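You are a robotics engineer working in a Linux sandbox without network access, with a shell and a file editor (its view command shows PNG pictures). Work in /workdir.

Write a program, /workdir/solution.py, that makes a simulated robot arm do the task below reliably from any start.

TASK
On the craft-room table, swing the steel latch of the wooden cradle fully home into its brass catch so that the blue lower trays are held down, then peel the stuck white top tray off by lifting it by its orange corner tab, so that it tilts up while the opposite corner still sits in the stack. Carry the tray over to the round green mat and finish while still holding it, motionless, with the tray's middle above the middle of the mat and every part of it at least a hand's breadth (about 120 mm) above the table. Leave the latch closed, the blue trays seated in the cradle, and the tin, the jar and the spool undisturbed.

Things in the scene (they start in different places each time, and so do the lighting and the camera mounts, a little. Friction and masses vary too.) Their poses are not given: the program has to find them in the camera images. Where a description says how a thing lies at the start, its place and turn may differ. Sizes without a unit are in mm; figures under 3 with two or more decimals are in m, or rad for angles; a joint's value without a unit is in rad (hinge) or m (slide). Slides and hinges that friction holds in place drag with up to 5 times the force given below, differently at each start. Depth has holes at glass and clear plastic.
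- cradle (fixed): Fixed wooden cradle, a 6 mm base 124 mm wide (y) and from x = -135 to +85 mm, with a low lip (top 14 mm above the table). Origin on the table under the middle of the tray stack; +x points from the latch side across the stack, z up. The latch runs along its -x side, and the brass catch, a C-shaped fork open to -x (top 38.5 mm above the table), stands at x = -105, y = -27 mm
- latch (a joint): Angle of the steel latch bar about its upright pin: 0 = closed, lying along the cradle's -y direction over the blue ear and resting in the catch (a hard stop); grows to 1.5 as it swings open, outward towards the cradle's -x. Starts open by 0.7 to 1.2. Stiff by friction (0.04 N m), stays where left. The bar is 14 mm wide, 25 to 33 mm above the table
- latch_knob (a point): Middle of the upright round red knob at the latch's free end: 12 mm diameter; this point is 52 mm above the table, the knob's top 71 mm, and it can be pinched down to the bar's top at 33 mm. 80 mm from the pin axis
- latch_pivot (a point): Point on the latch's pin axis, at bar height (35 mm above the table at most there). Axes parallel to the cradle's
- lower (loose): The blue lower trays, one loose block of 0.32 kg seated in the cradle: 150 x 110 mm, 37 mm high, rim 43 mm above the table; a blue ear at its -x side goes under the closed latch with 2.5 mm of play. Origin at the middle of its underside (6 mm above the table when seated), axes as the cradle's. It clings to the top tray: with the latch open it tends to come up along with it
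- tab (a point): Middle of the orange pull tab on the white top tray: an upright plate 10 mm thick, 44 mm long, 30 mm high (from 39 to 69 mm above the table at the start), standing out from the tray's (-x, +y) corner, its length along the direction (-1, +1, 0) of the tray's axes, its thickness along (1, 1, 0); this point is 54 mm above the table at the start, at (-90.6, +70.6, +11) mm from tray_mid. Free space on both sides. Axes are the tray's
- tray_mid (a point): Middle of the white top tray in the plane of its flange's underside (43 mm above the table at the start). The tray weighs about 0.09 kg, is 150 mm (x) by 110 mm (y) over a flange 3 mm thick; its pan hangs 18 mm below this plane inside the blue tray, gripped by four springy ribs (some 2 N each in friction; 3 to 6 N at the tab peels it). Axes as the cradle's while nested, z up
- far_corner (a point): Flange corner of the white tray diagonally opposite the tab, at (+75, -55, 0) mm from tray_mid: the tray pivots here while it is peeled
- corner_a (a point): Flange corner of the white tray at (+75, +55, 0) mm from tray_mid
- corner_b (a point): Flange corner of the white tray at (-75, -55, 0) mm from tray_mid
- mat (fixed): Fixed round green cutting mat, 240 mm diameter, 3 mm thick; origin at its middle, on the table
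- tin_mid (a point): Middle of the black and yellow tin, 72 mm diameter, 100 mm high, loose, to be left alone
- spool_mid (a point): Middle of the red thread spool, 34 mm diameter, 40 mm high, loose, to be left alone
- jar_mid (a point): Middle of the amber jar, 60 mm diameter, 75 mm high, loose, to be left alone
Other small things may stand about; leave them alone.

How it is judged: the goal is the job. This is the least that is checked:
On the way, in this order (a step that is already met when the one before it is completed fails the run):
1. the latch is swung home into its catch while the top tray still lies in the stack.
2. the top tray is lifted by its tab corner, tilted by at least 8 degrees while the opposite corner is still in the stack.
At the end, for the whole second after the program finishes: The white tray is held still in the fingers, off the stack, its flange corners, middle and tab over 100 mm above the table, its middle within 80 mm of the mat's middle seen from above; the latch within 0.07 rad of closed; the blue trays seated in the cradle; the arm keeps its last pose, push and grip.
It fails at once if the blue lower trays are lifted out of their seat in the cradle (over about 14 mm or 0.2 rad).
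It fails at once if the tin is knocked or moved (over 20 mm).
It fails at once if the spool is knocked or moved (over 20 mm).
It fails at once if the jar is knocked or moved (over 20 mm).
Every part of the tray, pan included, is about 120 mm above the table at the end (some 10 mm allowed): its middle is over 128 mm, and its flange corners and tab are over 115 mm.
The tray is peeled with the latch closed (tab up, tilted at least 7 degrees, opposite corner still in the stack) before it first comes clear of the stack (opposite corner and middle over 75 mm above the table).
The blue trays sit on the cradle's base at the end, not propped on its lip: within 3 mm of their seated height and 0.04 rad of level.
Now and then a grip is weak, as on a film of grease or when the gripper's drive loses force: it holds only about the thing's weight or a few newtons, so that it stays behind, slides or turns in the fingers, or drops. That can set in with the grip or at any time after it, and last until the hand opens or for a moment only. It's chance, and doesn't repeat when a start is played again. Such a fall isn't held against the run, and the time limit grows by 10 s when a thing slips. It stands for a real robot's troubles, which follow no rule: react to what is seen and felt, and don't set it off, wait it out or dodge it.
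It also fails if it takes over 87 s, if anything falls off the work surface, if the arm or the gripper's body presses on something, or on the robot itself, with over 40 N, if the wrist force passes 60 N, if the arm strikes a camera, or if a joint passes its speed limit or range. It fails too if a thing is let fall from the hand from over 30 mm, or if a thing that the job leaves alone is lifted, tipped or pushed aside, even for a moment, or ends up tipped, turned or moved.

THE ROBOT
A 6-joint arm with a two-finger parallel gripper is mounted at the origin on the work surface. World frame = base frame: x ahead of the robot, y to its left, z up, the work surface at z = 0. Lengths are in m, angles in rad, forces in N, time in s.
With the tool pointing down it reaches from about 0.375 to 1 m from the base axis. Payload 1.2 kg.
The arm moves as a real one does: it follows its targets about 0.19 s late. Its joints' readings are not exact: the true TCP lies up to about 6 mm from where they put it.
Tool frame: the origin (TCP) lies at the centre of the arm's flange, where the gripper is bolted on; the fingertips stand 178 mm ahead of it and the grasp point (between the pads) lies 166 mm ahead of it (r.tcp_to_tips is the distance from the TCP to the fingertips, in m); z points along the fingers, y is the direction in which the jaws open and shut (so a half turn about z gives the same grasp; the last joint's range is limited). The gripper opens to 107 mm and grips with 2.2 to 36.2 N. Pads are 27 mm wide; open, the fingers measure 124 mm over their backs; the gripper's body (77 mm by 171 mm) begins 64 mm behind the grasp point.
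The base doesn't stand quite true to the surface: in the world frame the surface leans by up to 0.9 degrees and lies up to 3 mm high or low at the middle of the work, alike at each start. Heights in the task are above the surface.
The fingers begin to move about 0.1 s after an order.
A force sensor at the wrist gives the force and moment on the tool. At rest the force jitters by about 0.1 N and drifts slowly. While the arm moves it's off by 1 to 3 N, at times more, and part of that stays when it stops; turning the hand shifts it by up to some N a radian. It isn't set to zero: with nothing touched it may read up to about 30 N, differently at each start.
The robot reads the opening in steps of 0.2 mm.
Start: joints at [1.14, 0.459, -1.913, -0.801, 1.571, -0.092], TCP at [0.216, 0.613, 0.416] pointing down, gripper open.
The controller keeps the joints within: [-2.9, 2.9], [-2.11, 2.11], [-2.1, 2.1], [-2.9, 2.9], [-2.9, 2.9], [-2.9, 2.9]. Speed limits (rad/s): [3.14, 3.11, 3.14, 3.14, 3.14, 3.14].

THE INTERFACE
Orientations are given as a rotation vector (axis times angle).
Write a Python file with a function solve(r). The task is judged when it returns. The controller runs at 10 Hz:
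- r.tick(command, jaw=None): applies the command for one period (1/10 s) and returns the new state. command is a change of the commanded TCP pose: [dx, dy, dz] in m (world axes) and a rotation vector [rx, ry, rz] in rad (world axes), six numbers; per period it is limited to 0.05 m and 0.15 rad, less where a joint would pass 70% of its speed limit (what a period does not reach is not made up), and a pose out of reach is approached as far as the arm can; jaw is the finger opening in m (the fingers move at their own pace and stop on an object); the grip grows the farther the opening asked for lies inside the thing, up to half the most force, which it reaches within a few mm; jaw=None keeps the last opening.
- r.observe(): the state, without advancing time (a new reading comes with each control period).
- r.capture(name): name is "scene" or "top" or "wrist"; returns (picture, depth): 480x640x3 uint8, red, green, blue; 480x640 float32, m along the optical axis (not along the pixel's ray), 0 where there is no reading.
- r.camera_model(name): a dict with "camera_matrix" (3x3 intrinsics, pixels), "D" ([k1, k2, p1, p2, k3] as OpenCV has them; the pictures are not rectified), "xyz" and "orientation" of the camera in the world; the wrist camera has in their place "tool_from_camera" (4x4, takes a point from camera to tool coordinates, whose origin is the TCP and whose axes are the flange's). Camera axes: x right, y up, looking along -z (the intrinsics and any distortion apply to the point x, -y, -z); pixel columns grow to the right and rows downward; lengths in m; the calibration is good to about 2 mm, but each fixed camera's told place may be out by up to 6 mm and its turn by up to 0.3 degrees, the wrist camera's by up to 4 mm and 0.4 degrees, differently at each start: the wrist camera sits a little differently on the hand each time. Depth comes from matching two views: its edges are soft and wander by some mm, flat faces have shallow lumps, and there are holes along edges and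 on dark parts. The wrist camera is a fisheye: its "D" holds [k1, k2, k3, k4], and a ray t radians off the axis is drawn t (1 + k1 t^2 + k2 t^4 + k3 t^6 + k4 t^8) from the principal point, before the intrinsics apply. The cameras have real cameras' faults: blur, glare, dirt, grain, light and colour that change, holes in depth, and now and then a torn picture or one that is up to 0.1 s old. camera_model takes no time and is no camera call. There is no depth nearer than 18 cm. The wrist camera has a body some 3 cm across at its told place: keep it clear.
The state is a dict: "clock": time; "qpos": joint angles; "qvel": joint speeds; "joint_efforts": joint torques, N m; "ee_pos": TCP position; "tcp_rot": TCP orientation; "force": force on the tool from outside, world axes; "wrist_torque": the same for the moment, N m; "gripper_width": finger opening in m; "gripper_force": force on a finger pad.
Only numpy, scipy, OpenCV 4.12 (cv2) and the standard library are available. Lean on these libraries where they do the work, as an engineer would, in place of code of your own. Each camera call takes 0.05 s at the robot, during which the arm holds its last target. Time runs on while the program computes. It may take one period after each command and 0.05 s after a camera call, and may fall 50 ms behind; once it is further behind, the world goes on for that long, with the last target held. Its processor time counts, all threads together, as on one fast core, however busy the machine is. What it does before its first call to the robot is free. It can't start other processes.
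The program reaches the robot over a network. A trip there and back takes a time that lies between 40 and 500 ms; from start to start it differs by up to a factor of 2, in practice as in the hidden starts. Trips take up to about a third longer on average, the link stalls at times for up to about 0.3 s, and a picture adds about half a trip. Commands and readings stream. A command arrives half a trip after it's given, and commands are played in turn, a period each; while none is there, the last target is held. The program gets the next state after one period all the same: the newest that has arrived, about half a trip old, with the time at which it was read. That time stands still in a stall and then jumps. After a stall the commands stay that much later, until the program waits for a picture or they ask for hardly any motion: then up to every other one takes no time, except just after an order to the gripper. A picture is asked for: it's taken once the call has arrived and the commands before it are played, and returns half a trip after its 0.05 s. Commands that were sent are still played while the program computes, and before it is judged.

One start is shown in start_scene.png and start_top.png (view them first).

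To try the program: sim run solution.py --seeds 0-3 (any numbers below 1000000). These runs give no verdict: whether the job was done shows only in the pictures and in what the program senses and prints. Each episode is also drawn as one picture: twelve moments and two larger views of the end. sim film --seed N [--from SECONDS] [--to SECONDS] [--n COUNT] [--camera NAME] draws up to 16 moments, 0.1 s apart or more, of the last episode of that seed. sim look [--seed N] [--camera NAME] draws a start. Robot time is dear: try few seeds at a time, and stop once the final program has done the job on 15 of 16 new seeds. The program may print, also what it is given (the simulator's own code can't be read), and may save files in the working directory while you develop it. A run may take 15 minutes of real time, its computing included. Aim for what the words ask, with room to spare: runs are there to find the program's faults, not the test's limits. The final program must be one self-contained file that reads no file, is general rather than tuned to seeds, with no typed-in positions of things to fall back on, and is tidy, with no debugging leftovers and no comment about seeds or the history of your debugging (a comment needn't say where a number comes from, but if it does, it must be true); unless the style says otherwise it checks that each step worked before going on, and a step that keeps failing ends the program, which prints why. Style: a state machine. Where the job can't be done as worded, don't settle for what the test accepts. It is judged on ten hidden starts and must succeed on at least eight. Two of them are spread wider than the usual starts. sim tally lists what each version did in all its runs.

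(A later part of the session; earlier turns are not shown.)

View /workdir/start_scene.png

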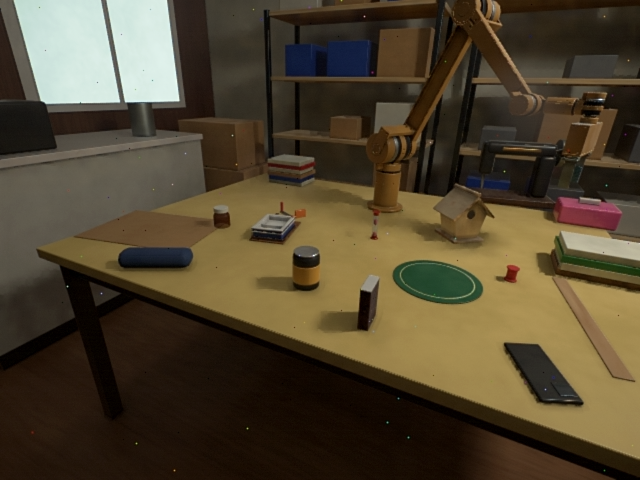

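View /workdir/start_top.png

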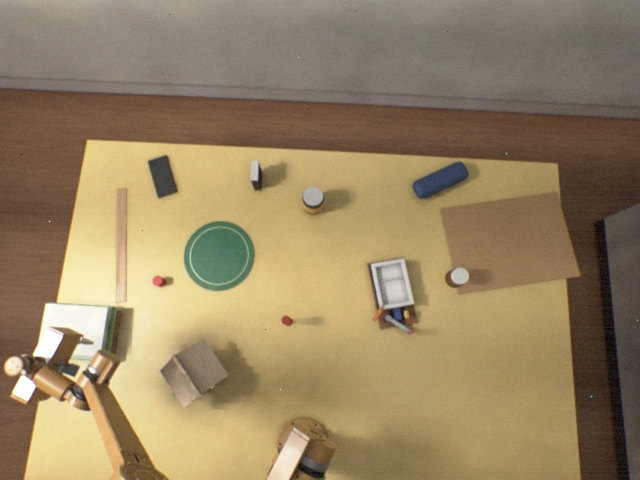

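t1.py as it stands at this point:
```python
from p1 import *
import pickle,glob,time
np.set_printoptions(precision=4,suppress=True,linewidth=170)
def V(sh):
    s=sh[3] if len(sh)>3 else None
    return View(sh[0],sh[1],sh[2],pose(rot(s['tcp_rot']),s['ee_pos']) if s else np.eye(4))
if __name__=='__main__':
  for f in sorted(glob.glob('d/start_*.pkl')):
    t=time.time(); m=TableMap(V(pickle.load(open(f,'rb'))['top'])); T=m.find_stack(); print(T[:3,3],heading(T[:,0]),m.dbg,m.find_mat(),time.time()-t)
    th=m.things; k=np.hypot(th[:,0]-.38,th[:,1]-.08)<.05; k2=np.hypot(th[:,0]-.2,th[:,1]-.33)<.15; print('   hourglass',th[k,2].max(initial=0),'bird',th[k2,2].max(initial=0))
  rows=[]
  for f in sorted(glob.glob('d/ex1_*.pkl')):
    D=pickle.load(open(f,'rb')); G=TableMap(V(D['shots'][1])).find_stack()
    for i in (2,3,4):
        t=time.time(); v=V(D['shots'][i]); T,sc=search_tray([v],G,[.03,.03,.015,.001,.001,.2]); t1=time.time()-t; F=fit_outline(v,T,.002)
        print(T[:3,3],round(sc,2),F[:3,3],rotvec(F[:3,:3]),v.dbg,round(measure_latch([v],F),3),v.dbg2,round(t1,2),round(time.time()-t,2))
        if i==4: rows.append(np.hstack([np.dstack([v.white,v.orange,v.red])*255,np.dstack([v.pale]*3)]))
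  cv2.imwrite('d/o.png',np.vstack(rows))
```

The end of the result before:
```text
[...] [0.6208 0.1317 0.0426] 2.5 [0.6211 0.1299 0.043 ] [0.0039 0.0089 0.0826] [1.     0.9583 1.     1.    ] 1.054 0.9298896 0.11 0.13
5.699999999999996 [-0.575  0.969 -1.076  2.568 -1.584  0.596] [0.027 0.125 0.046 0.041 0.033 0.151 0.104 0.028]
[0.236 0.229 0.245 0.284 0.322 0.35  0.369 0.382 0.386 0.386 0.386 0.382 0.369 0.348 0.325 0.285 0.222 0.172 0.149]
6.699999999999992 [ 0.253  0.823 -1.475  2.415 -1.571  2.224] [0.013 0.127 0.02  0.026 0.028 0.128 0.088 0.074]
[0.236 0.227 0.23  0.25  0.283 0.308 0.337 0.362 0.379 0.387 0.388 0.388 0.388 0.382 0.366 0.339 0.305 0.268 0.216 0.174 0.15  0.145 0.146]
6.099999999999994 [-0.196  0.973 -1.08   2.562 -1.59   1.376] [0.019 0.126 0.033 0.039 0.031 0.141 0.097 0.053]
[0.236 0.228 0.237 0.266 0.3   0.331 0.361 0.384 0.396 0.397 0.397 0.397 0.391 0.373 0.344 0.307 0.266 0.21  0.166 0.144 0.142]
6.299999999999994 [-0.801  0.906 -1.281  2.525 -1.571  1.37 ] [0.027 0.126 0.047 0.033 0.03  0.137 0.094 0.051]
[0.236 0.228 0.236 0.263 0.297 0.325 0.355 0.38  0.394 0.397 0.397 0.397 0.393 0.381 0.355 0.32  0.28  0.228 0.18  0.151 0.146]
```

```bash
cd /workdir; sim run dev.py --seeds 2
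```

```text
seed 2: ran (46.49 s, 0.49 s of it while the program computed)
  peaks (forces smoothed over 0.04 s; joint_speed as a share of its limit): {'wrist_N': 11.41, 'joint_speed': 0.41}
  printed:
    0.1 [ 0.62   -0.108   0.0402] -0.31413709404526996 [0.62   0.248  0.0002]
    7.2 folded [-0.3712  0.932  -1.2022  2.5282 -1.5818  1.5136] 0.001115419080549622
    7.9 2.5 [ 0.6104 -0.1072  0.0397] [ 0.0067  0.0064 -0.3629] [1. 1. 1. 1.] 0.7660000000000008
    11.4 2.167136363410977 [ 0.6106 -0.1016  0.0395] [ 0.0074  0.0063 -0.3618] [1.     0.9167 1.     1.    ] 0.7780000000000008
    11.4 offset [ 0.0027 -0.0008  0.    ]
    11.4 [ 0.6105 -0.1044  0.0396] 0.7700000000000008
    15.5 caged
    18.1 near [-2.1749  1.1539 -1.6783] 0.015957 1.105526089668274
    19.0 0.0 [-2.3767  0.913  -1.8515] 0.015957 1.0769985616207123 [-0.     -0.      0.0001]
    19.9 -0.0125 [-2.248   1.3266 -1.9553] 0.015957 1.059168465435505 [ 0.0001 -0.0001  0.0001]
    20.8 -0.025 [-2.2995  1.1764 -1.4034] 0.015957 1.0580379143357277 [ 0.     -0.0001  0.0001]
    21.7 -0.037500000000000006 [-2.8387  1.6894 -1.154 ] 0.015957 1.369791068136692 [-0.0001 -0.0001  0.0001]
    22.6 -0.05 [-5.9177  2.3591 -1.0334] 0.016153999999999998 2.847284898161888 [-0.0009 -0.0001  0.0001]
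    23.5 -0.0625 [-8.5577  2.9966 -1.0716] 0.016153999999999998 4.079616665840149 [-0.0018 -0.      0.0001]
    24.4 -0.07500000000000001 [-10.974    2.7927  -0.9951] 0.016153999999999998 5.32376155257225 [-0.0027 -0.      0.0001]
    27.4 latch 0.03400000000000017 [ 0.0001  0.0001 -0.0002]
    27.4 [array([-0.0269,  0.977 , -1.4477,  2.1594, -1.3093, -2.0378]), array([-0.0269,  0.977 , -1.4477,  2.1594, -1.3093,  1.1038])]
    32.7 grip [ 0.5628 -0.8706 -0.2402] 0.00985 18.092077374458313
    37.0 peeled [ 0.0669  0.0306 -0.8566]
    39.8 lifted [-0.0164 -0.0108 -1.345 ]
    45.1 end [ 0.511   0.8872 -1.2296  2.4639 -1.3102 -2.05  ] [-0.2305  0.0016 -0.9139]
    d/run_a_317.103.pkl
seed 2 drawn, picture: /workdir/pics/film_10_2.png
1 run
```

```bash
cd /workdir; cat > show.py <<'E'
import pickle,sys,cv2,numpy as np
D=pickle.load(open(sys.argv[1],'rb')); ims=[]
sel=[int(a) for a in sys.argv[2:]] or range(len(D['shots']))
for i in sel:
    s=D['shots'][i]; im=s[1][...,::-1].copy(); cv2.putText(im,'%d %s %.1f'%(i,s[4],s[3]['clock']),(5,25),0,.8,(0,0,255),2); ims.append(im)
n=4 if len(ims)>6 else 3
while len(ims)%n: ims.append(ims[0]*0)
o=np.vstack([np.hstack(ims[i:i+n]) for i in range(0,len(ims),n)])
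if n==4:o=cv2.resize(o,None,fx=.75,fy=.75,interpolation=cv2.INTER_AREA)
cv2.imwrite('d/o.png',o)
E
python3 show.py d/run_a_317.103.pkl
cat > sig.py <<'E'
import pickle,sys,numpy as np
np.set_printoptions(precision=2,suppress=True,linewidth=170)
D=pickle.load(open(sys.argv[1],'rb')); a,b=map(float,sys.argv[2:4]); k=int(sys.argv[4]) if len(sys.argv)>4 else 1
L=[l for l in D['log'] if a<=l[2]['clock']<=b]; f0=L[0][2]
for c,j,s in L[::k]: print('%.2f z=%.4f w=%.1f g=%.1f j=%.0f'%(s['clock'],s['ee_pos'][2],s['gripper_width']*1e3,s['gripper_force'],j*1e3),s['force']-f0['force'],(s['wrist_torque']-f0['wrist_torque'])*10)
E
python3 sig.py d/run_a_317.103.pkl 30.8 46 2
```

View /workdir/d/o.png

```text
30.83 z=0.2103 w=34.1 g=0.0 j=34 [0. 0. 0.] [0. 0. 0.]
31.03 z=0.2100 w=34.1 g=0.0 j=34 [ 0.11 -0.1   0.2 ] [0.03 0.2  0.11]
31.41 z=0.2098 w=34.1 g=0.0 j=0 [ 0.18 -0.01  0.14] [-0.01  0.15  0.09]
31.61 z=0.2098 w=17.9 g=0.0 j=0 [ 0.25 -0.06 -0.06] [ 0.21  0.1  -0.  ]
31.81 z=0.2098 w=9.8 g=18.1 j=0 [ 1.27 -0.09  0.75] [-0.75 -0.21  1.5 ]
32.01 z=0.2098 w=9.8 g=18.1 j=0 [1.28 0.03 0.62] [-0.87 -0.24  1.54]
32.21 z=0.2098 w=9.8 g=18.1 j=0 [ 1.21 -0.1   0.44] [-0.84 -0.26  1.5 ]
32.41 z=0.2098 w=9.8 g=18.1 j=0 [ 1.11 -0.21  0.58] [-1.1  -0.24  1.53]
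32.61 z=0.2098 w=9.8 g=18.1 j=0 [ 1.17 -0.15  0.6 ] [-1.29 -0.33  1.4 ]
32.98 z=0.2098 w=9.8 g=18.1 j=0 [ 1.32 -0.25  0.78] [-1.37 -0.14  1.46]
33.18 z=0.2099 w=9.8 g=18.1 j=0 [ 1.09 -0.72  0.74] [-3.16 -0.82  1.21]
33.38 z=0.2123 w=9.8 g=18.1 j=0 [ 0.39 -0.18 -0.06] [-3.61 -2.71  0.66]
33.58 z=0.2180 w=9.8 g=18.1 j=0 [ 0.06  0.18 -0.85] [-0.64 -0.78  0.45]
33.78 z=0.2239 w=9.8 g=18.1 j=0 [-0.75  0.05 -1.62] [0.6  0.35 0.1 ]
33.98 z=0.2296 w=9.8 g=18.1 j=0 [ 0.77 -0.93 -2.55] [ 0.91  0.63 -0.04]
34.18 z=0.2355 w=9.8 g=18.1 j=0 [-0.94  0.78 -0.31] [ 1.49  1.73 -0.92]
34.38 z=0.2409 w=9.8 g=18.1 j=0 [-0.67  1.3  -0.58] [3.01 1.2  0.22]
34.58 z=0.2461 w=9.8 g=18.1 j=0 [-0.68  1.86 -0.76] [3.17 1.08 0.57]
34.78 z=0.2513 w=9.8 g=18.1 j=0 [-0.14  0.43 -0.44] [3.05 1.13 0.45]
34.98 z=0.2564 w=9.8 g=18.1 j=0 [-0.63  1.91 -0.83] [2.63 0.73 0.5 ]
35.18 z=0.2614 w=9.8 g=18.1 j=0 [ 0.36  1.13 -1.42] [ 1.73 -0.23  0.8 ]
35.38 z=0.2663 w=9.8 g=18.1 j=0 [-0.12  0.37 -0.1 ] [-0.25 -0.13  0.21]
35.58 z=0.2712 w=9.8 g=18.1 j=0 [-0.19  0.18 -0.89] [-0.49 -0.3  -0.04]
35.78 z=0.2762 w=9.8 g=18.1 j=0 [0.88 0.12 0.19] [-0.74 -0.18 -0.14]
35.98 z=0.2804 w=9.8 g=18.1 j=0 [ 0.21  0.01 -0.67] [-0.91 -0.37 -0.01]
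36.18 z=0.2844 w=9.8 g=18.1 j=0 [-0.01  0.68 -0.65] [-1.17 -0.33 -0.12]
36.38 z=0.2882 w=9.8 g=18.1 j=0 [-0.22  0.22 -0.85] [-1.18 -0.55 -0.  ]
36.58 z=0.2903 w=9.8 g=18.1 j=0 [ 0.32 -0.03 -0.58] [-1.3  -0.49  0.03]
36.78 z=0.2908 w=9.8 g=18.1 j=0 [ 0.22 -0.06 -0.63] [-1.44 -0.49 -0.01]
36.98 z=0.2909 w=9.8 g=18.1 j=0 [ 0.27 -0.09 -0.6 ] [-1.41 -0.67  0.12]
37.52 z=0.2909 w=9.8 g=18.1 j=0 [ 0.48 -0.09 -0.54] [-1.26 -0.54  0.08]
37.73 z=0.2913 w=9.8 g=18.1 j=0 [-0.06 -0.01 -1.14] [-1.2  -0.55  0.03]
37.92 z=0.2950 w=9.8 g=18.1 j=0 [-0.07 -0.65 -0.29] [-1.31 -0.58  0.11]
38.12 z=0.3000 w=9.8 g=18.1 j=0 [ 0.49 -0.3  -0.95] [-1.44 -0.56  0.03]
38.33 z=0.3047 w=9.8 g=18.1 j=0 [-0.05  0.18 -0.55] [-1.34 -0.41  0.22]
38.52 z=0.3094 w=9.8 g=18.1 j=0 [ 0.31  0.2  -0.89] [-1.13 -0.42  0.12]
38.73 z=0.3141 w=9.8 g=18.1 j=0 [-0.22  0.01 -0.73] [-1.33 -0.54  0.03]
38.92 z=0.3188 w=9.8 g=18.1 j=0 [ 0.17 -0.5  -0.8 ] [-1.19 -0.48  0.07]
39.12 z=0.3235 w=9.8 g=18.1 j=0 [ 0.54  0.3  -1.19] [-1.32 -0.53  0.04]
39.33 z=0.3279 w=9.8 g=18.1 j=0 [ 0.13 -0.55 -0.9 ] [-1.33 -0.63  0.01]
39.52 z=0.3303 w=9.8 g=18.1 j=0 [ 0.07 -0.26 -0.81] [-1.21 -0.41  0.15]
39.73 z=0.3307 w=9.8 g=18.1 j=0 [ 0.31 -0.18 -1.13] [-1.19 -0.51 -0.12]
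40.27 z=0.3308 w=9.8 g=18.1 j=0 [-0.14 -0.34 -0.98] [-1.31 -0.54 -0.03]
40.48 z=0.3307 w=9.8 g=18.1 j=0 [ 0.01 -0.59 -0.7 ] [-1.46 -0.62  0.03]
40.67 z=0.3309 w=9.8 g=18.1 j=0 [ 0.5   0.   -0.59] [-0.78 -0.26 -0.03]
40.88 z=0.3296 w=9.8 g=18.1 j=0 [ 0.85 -0.1  -0.68] [0.52 0.4  0.12]
41.08 z=0.3269 w=9.8 g=18.1 j=0 [ 0.22 -0.14 -0.8 ] [1.42 0.64 0.19]
41.27 z=0.3252 w=9.8 g=18.1 j=0 [ 0.38 -0.12 -0.41] [1.23 0.64 0.11]
41.48 z=0.3248 w=9.8 g=18.1 j=0 [ 0.13  0.24 -0.85] [1.17 0.53 0.13]
42.19 z=0.3247 w=9.8 g=18.1 j=0 [ 0.26 -0.02 -1.02] [0.95 0.69 0.05]
42.39 z=0.3250 w=9.8 g=18.1 j=0 [ 1.07 -1.69 -0.13] [ 0.94  0.61 -0.13]
42.59 z=0.3262 w=9.8 g=18.1 j=0 [ 0.55 -0.68 -0.85] [ 0.93  0.73 -0.02]
42.79 z=0.3273 w=9.8 g=18.1 j=0 [-0.28 -0.14 -0.95] [1.16 1.06 0.04]
42.99 z=0.3293 w=9.8 g=18.1 j=0 [ 0.14 -0.41 -0.14] [ 1.23  1.12 -0.08]
43.19 z=0.3309 w=9.8 g=18.1 j=0 [ 0.52 -0.68  1.34] [ 1.23  1.39 -0.07]
43.39 z=0.3322 w=9.8 g=18.1 j=0 [ 0.71 -0.09 -1.13] [ 1.23  1.64 -0.14]
43.59 z=0.3336 w=9.8 g=18.1 j=0 [ 0.08 -0.54 -0.3 ] [ 1.22  1.8  -0.12]
43.79 z=0.3349 w=9.8 g=18.1 j=0 [ 1.44  0.62 -0.  ] [1.4  2.14 0.22]
43.99 z=0.3351 w=9.8 g=18.1 j=0 [ 1.05 -0.11 -1.15] [1.58 2.31 0.07]
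44.19 z=0.3352 w=9.8 g=18.1 j=0 [ 0.18 -0.12 -0.62] [ 1.3   2.35 -0.1 ]
44.39 z=0.3356 w=9.8 g=18.1 j=0 [ 0.21  0.11 -0.66] [ 1.12  2.36 -0.19]
45.11 z=0.3354 w=9.8 g=18.1 j=0 [ 0.14 -0.03 -0.74] [ 1.12  2.19 -0.11]
```

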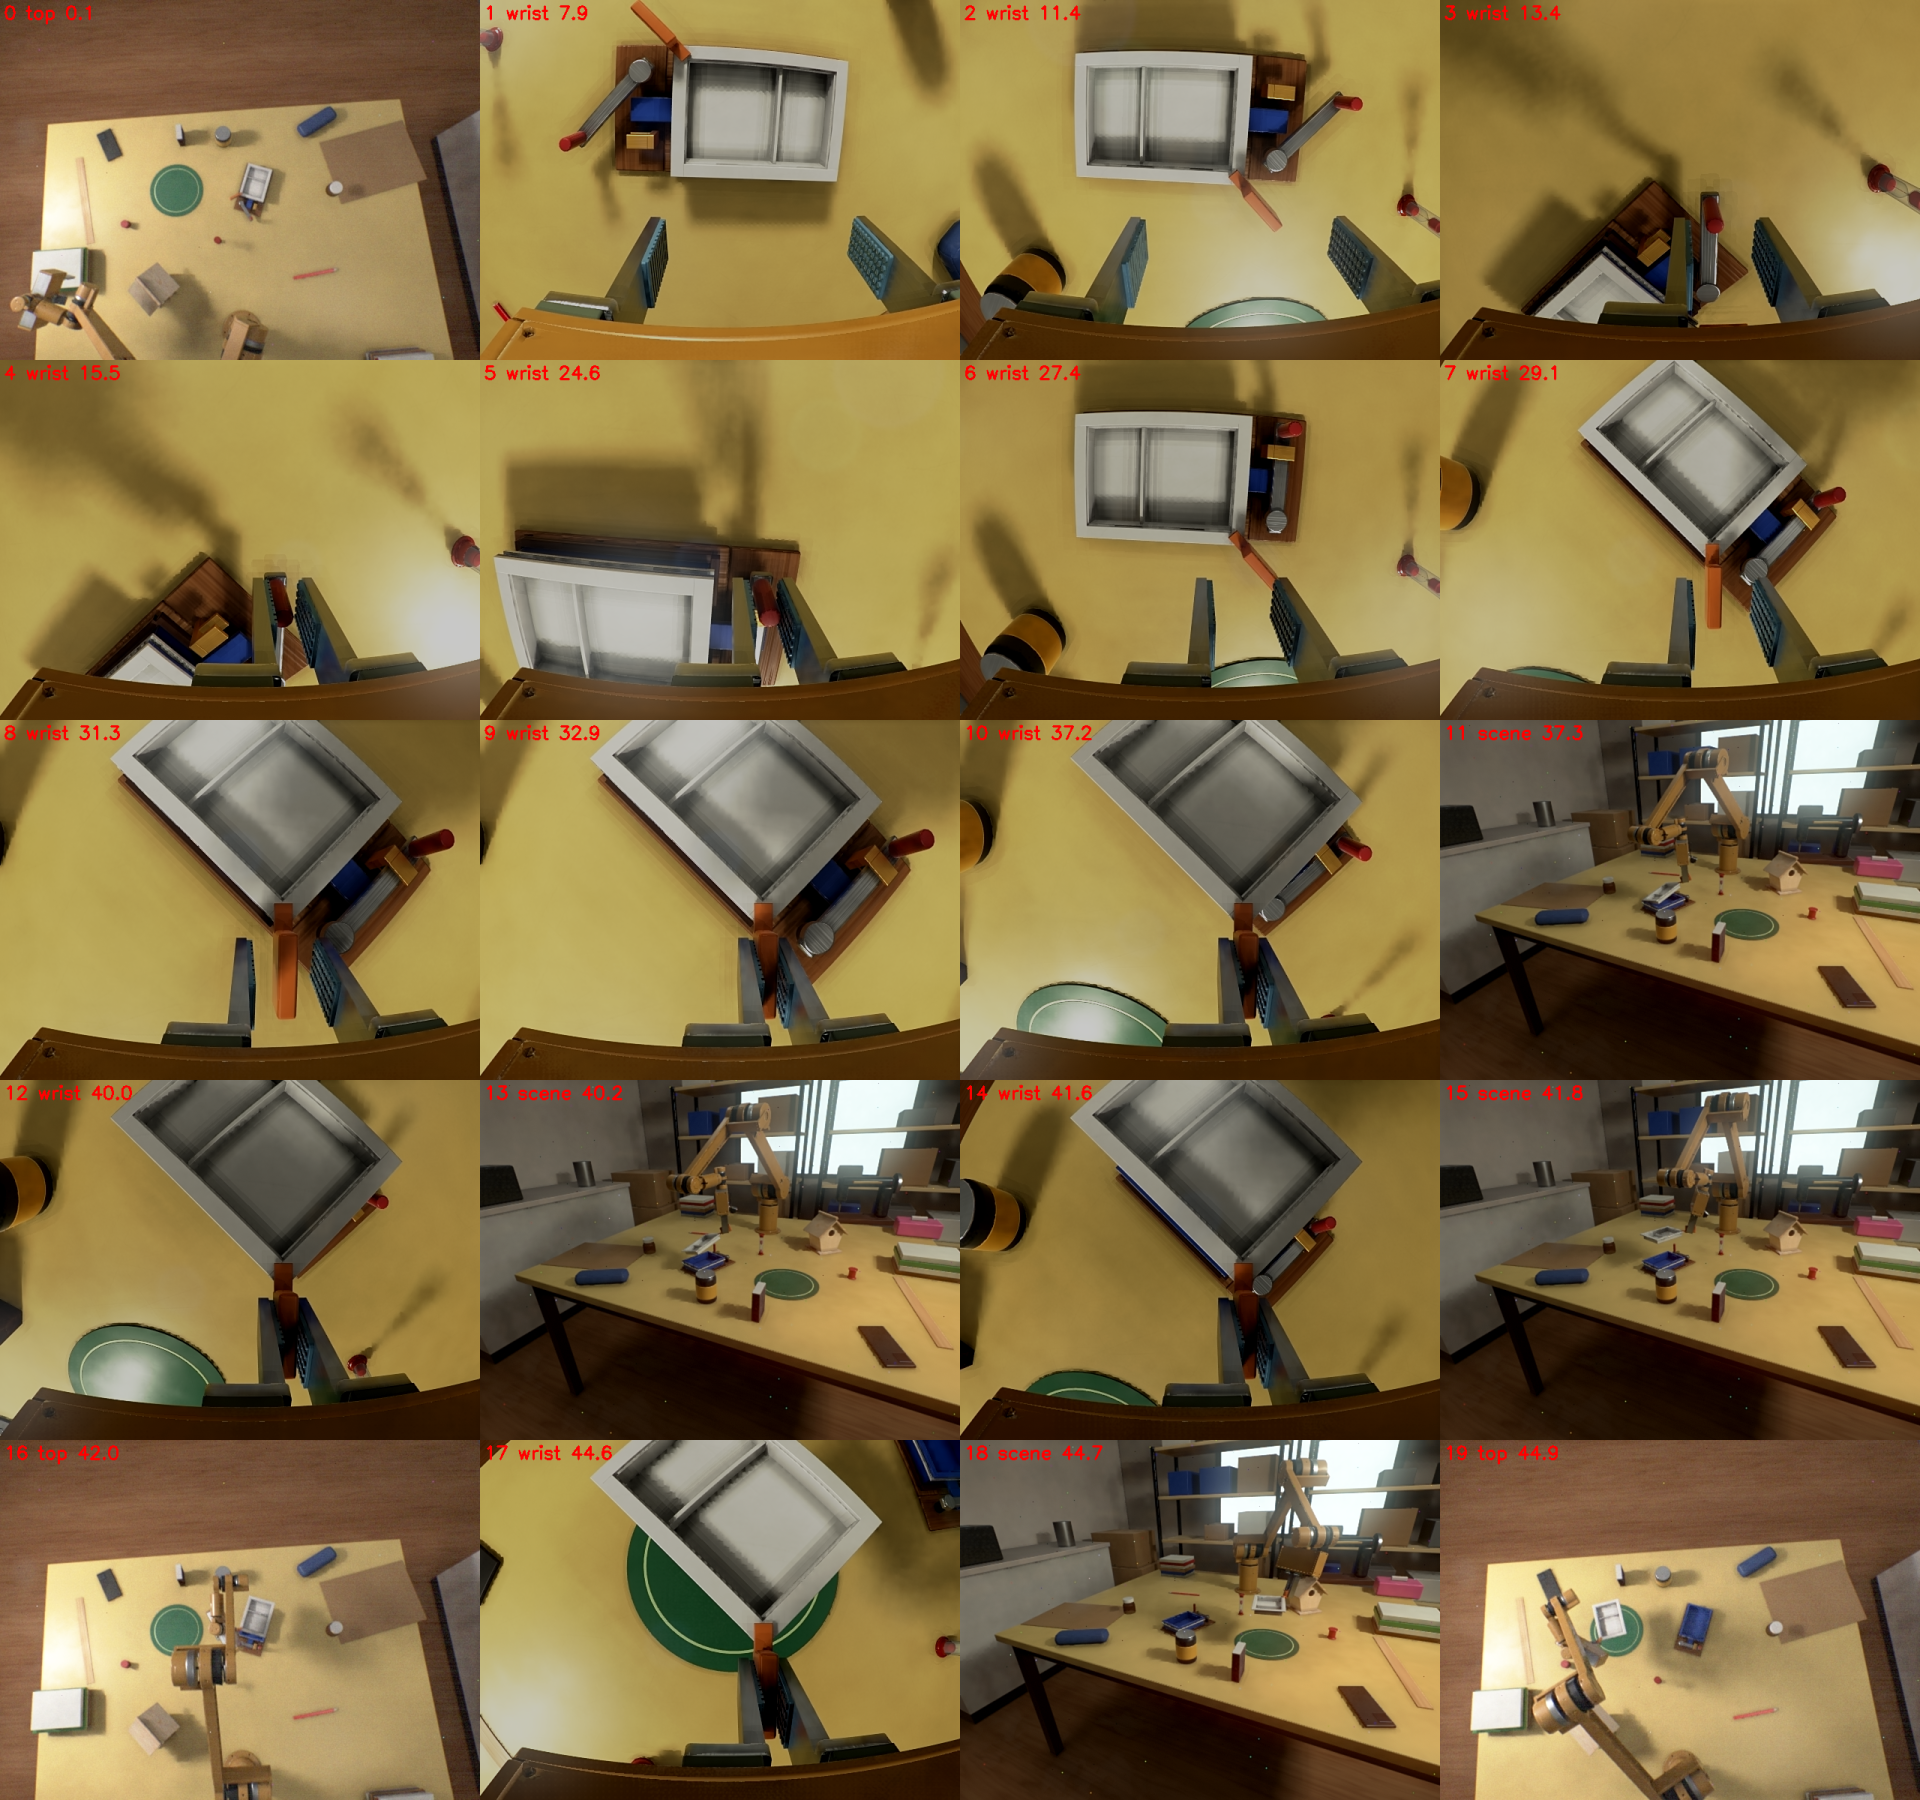

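```bash
cd /workdir; cat > t3.py <<'E'
from t1 import *
D=pickle.load(open('d/run_a_317.103.pkl','rb')); X=D['extra']; S=X['S']
def W(i):
    v=V(D['shots'][i])
    if D['shots'][i][4]=='wrist': v.origin=v.origin+v.tool_axes@X['d']
    return v
rows=[]
for i in (1,2,6,7):
    v=W(i); row=[]
    print(i,measure_latch([v],S))
    for z in (-.009,.028):
        U,Vv=np.meshgrid(np.arange(-190,-50,1/3)/1e3,np.arange(80,-70,-1/3)/1e3)
        px=v.project(apply(S,np.dstack([U,Vv,U*0+z])))[0]
        m=D['shots'][i][0]; K=m['camera_matrix']; mp=cv2.fisheye.initUndistortRectifyMap(K,m['D'],np.eye(3),v.matrix,(800,540),cv2.CV_32FC1)
        im=cv2.remap(cv2.remap(D['shots'][i][1],*mp,1),px.astype('f4'),None,cv2.INTER_CUBIC)[...,::-1].copy()
        im[::4,85*3]=255; im[47*3,::4]=255; im[127*3,::4]=255
        row.append(im)
    row.append((np.dstack([v.sample(v.red,px)]*3)*255).astype('u1'))
    rows.append(np.vstack(row))
cv2.imwrite('d/o.png',np.hstack(rows))
for ids,T in (((14,15,16),X['H']),((17,18,19),X['E'])):
    for sub in [(i,) for i in ids]+[ids]:
      for col in (False,True):
        t=time.time(); F,sc=search_tray([W(i) for i in sub],T,[.02,.008,.02,.05,1.4,.05],col); d=np.linalg.inv(T)@F
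        print(sub,col,round(sc,2),apply(d,TAB)-TAB,rotvec(d[:3,:3])@np.c_[TAB_INWARD,TAB_NORMAL,UP],round(time.time()-t,2))
E
python3 t3.py; sim film --seed 2 --from 32.8 --to 38.5 --n 12 --camera scene
```

View /workdir/d/o.png

```text
1 0.7660000000000008
2 0.7740000000000008
6 0.03400000000000017
7 -0.001999999999999863
(14,) False 0.43 [0.0021 0.0089 0.008 ] [ 0.0453  0.0729 -0.003 ] 0.13
(14,) True 1.45 [-0.0031  0.0003  0.0035] [-0.0263  0.0235  0.0323] 0.15
(15,) False 0.56 [-0.0027 -0.0084 -0.0113] [-0.0079  0.0099  0.0147] 0.12
(15,) True 1.03 [-0.004  -0.0054 -0.0116] [-0.0491 -0.0048 -0.0404] 0.13
(16,) False 0.59 [ 0.0073 -0.0032  0.0011] [ 0.0317  0.0538 -0.0039] 0.12
(16,) True 1.55 [ 0.0114 -0.0007 -0.0037] [ 0.045   0.0377 -0.0218] 0.14
(14, 15, 16) False 0.99 [ 0.0058  0.0013 -0.0108] [ 0.0091 -0.0032 -0.0206] 0.27
(14, 15, 16) True 3.36 [ 0.0051 -0.003  -0.0031] [-0.0308 -0.008   0.024 ] 0.31
(17,) False 0.44 [0.0003 0.0083 0.0043] [ 0.0487  0.0514 -0.0096] 0.16
(17,) True 1.45 [-0.0001  0.0001  0.0107] [-0.0246  0.0916  0.0131] 0.16
(18,) False 0.38 [ 0.0009 -0.011  -0.0091] [ 0.0453  0.0279 -0.0121] 0.12
(18,) True 1.35 [-0.0057 -0.0033 -0.0049] [-0.0193  0.0197 -0.0254] 0.13
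(19,) False 0.61 [ 0.0068 -0.0045 -0.0047] [-0.041  -0.0168  0.0044] 0.12
(19,) True 1.3 [ 0.0076 -0.0045 -0.0073] [ 0.0018 -0.0316  0.0015] 0.13
(17, 18, 19) False 1.06 [ 0.0088 -0.0044 -0.003 ] [-0.0498 -0.007  -0.0333] 0.28
(17, 18, 19) True 3.61 [ 0.0076 -0.0052 -0.0032] [-0.0303 -0.0141 -0.0141] 0.32
picture: /workdir/pics/part_0_2.png
```

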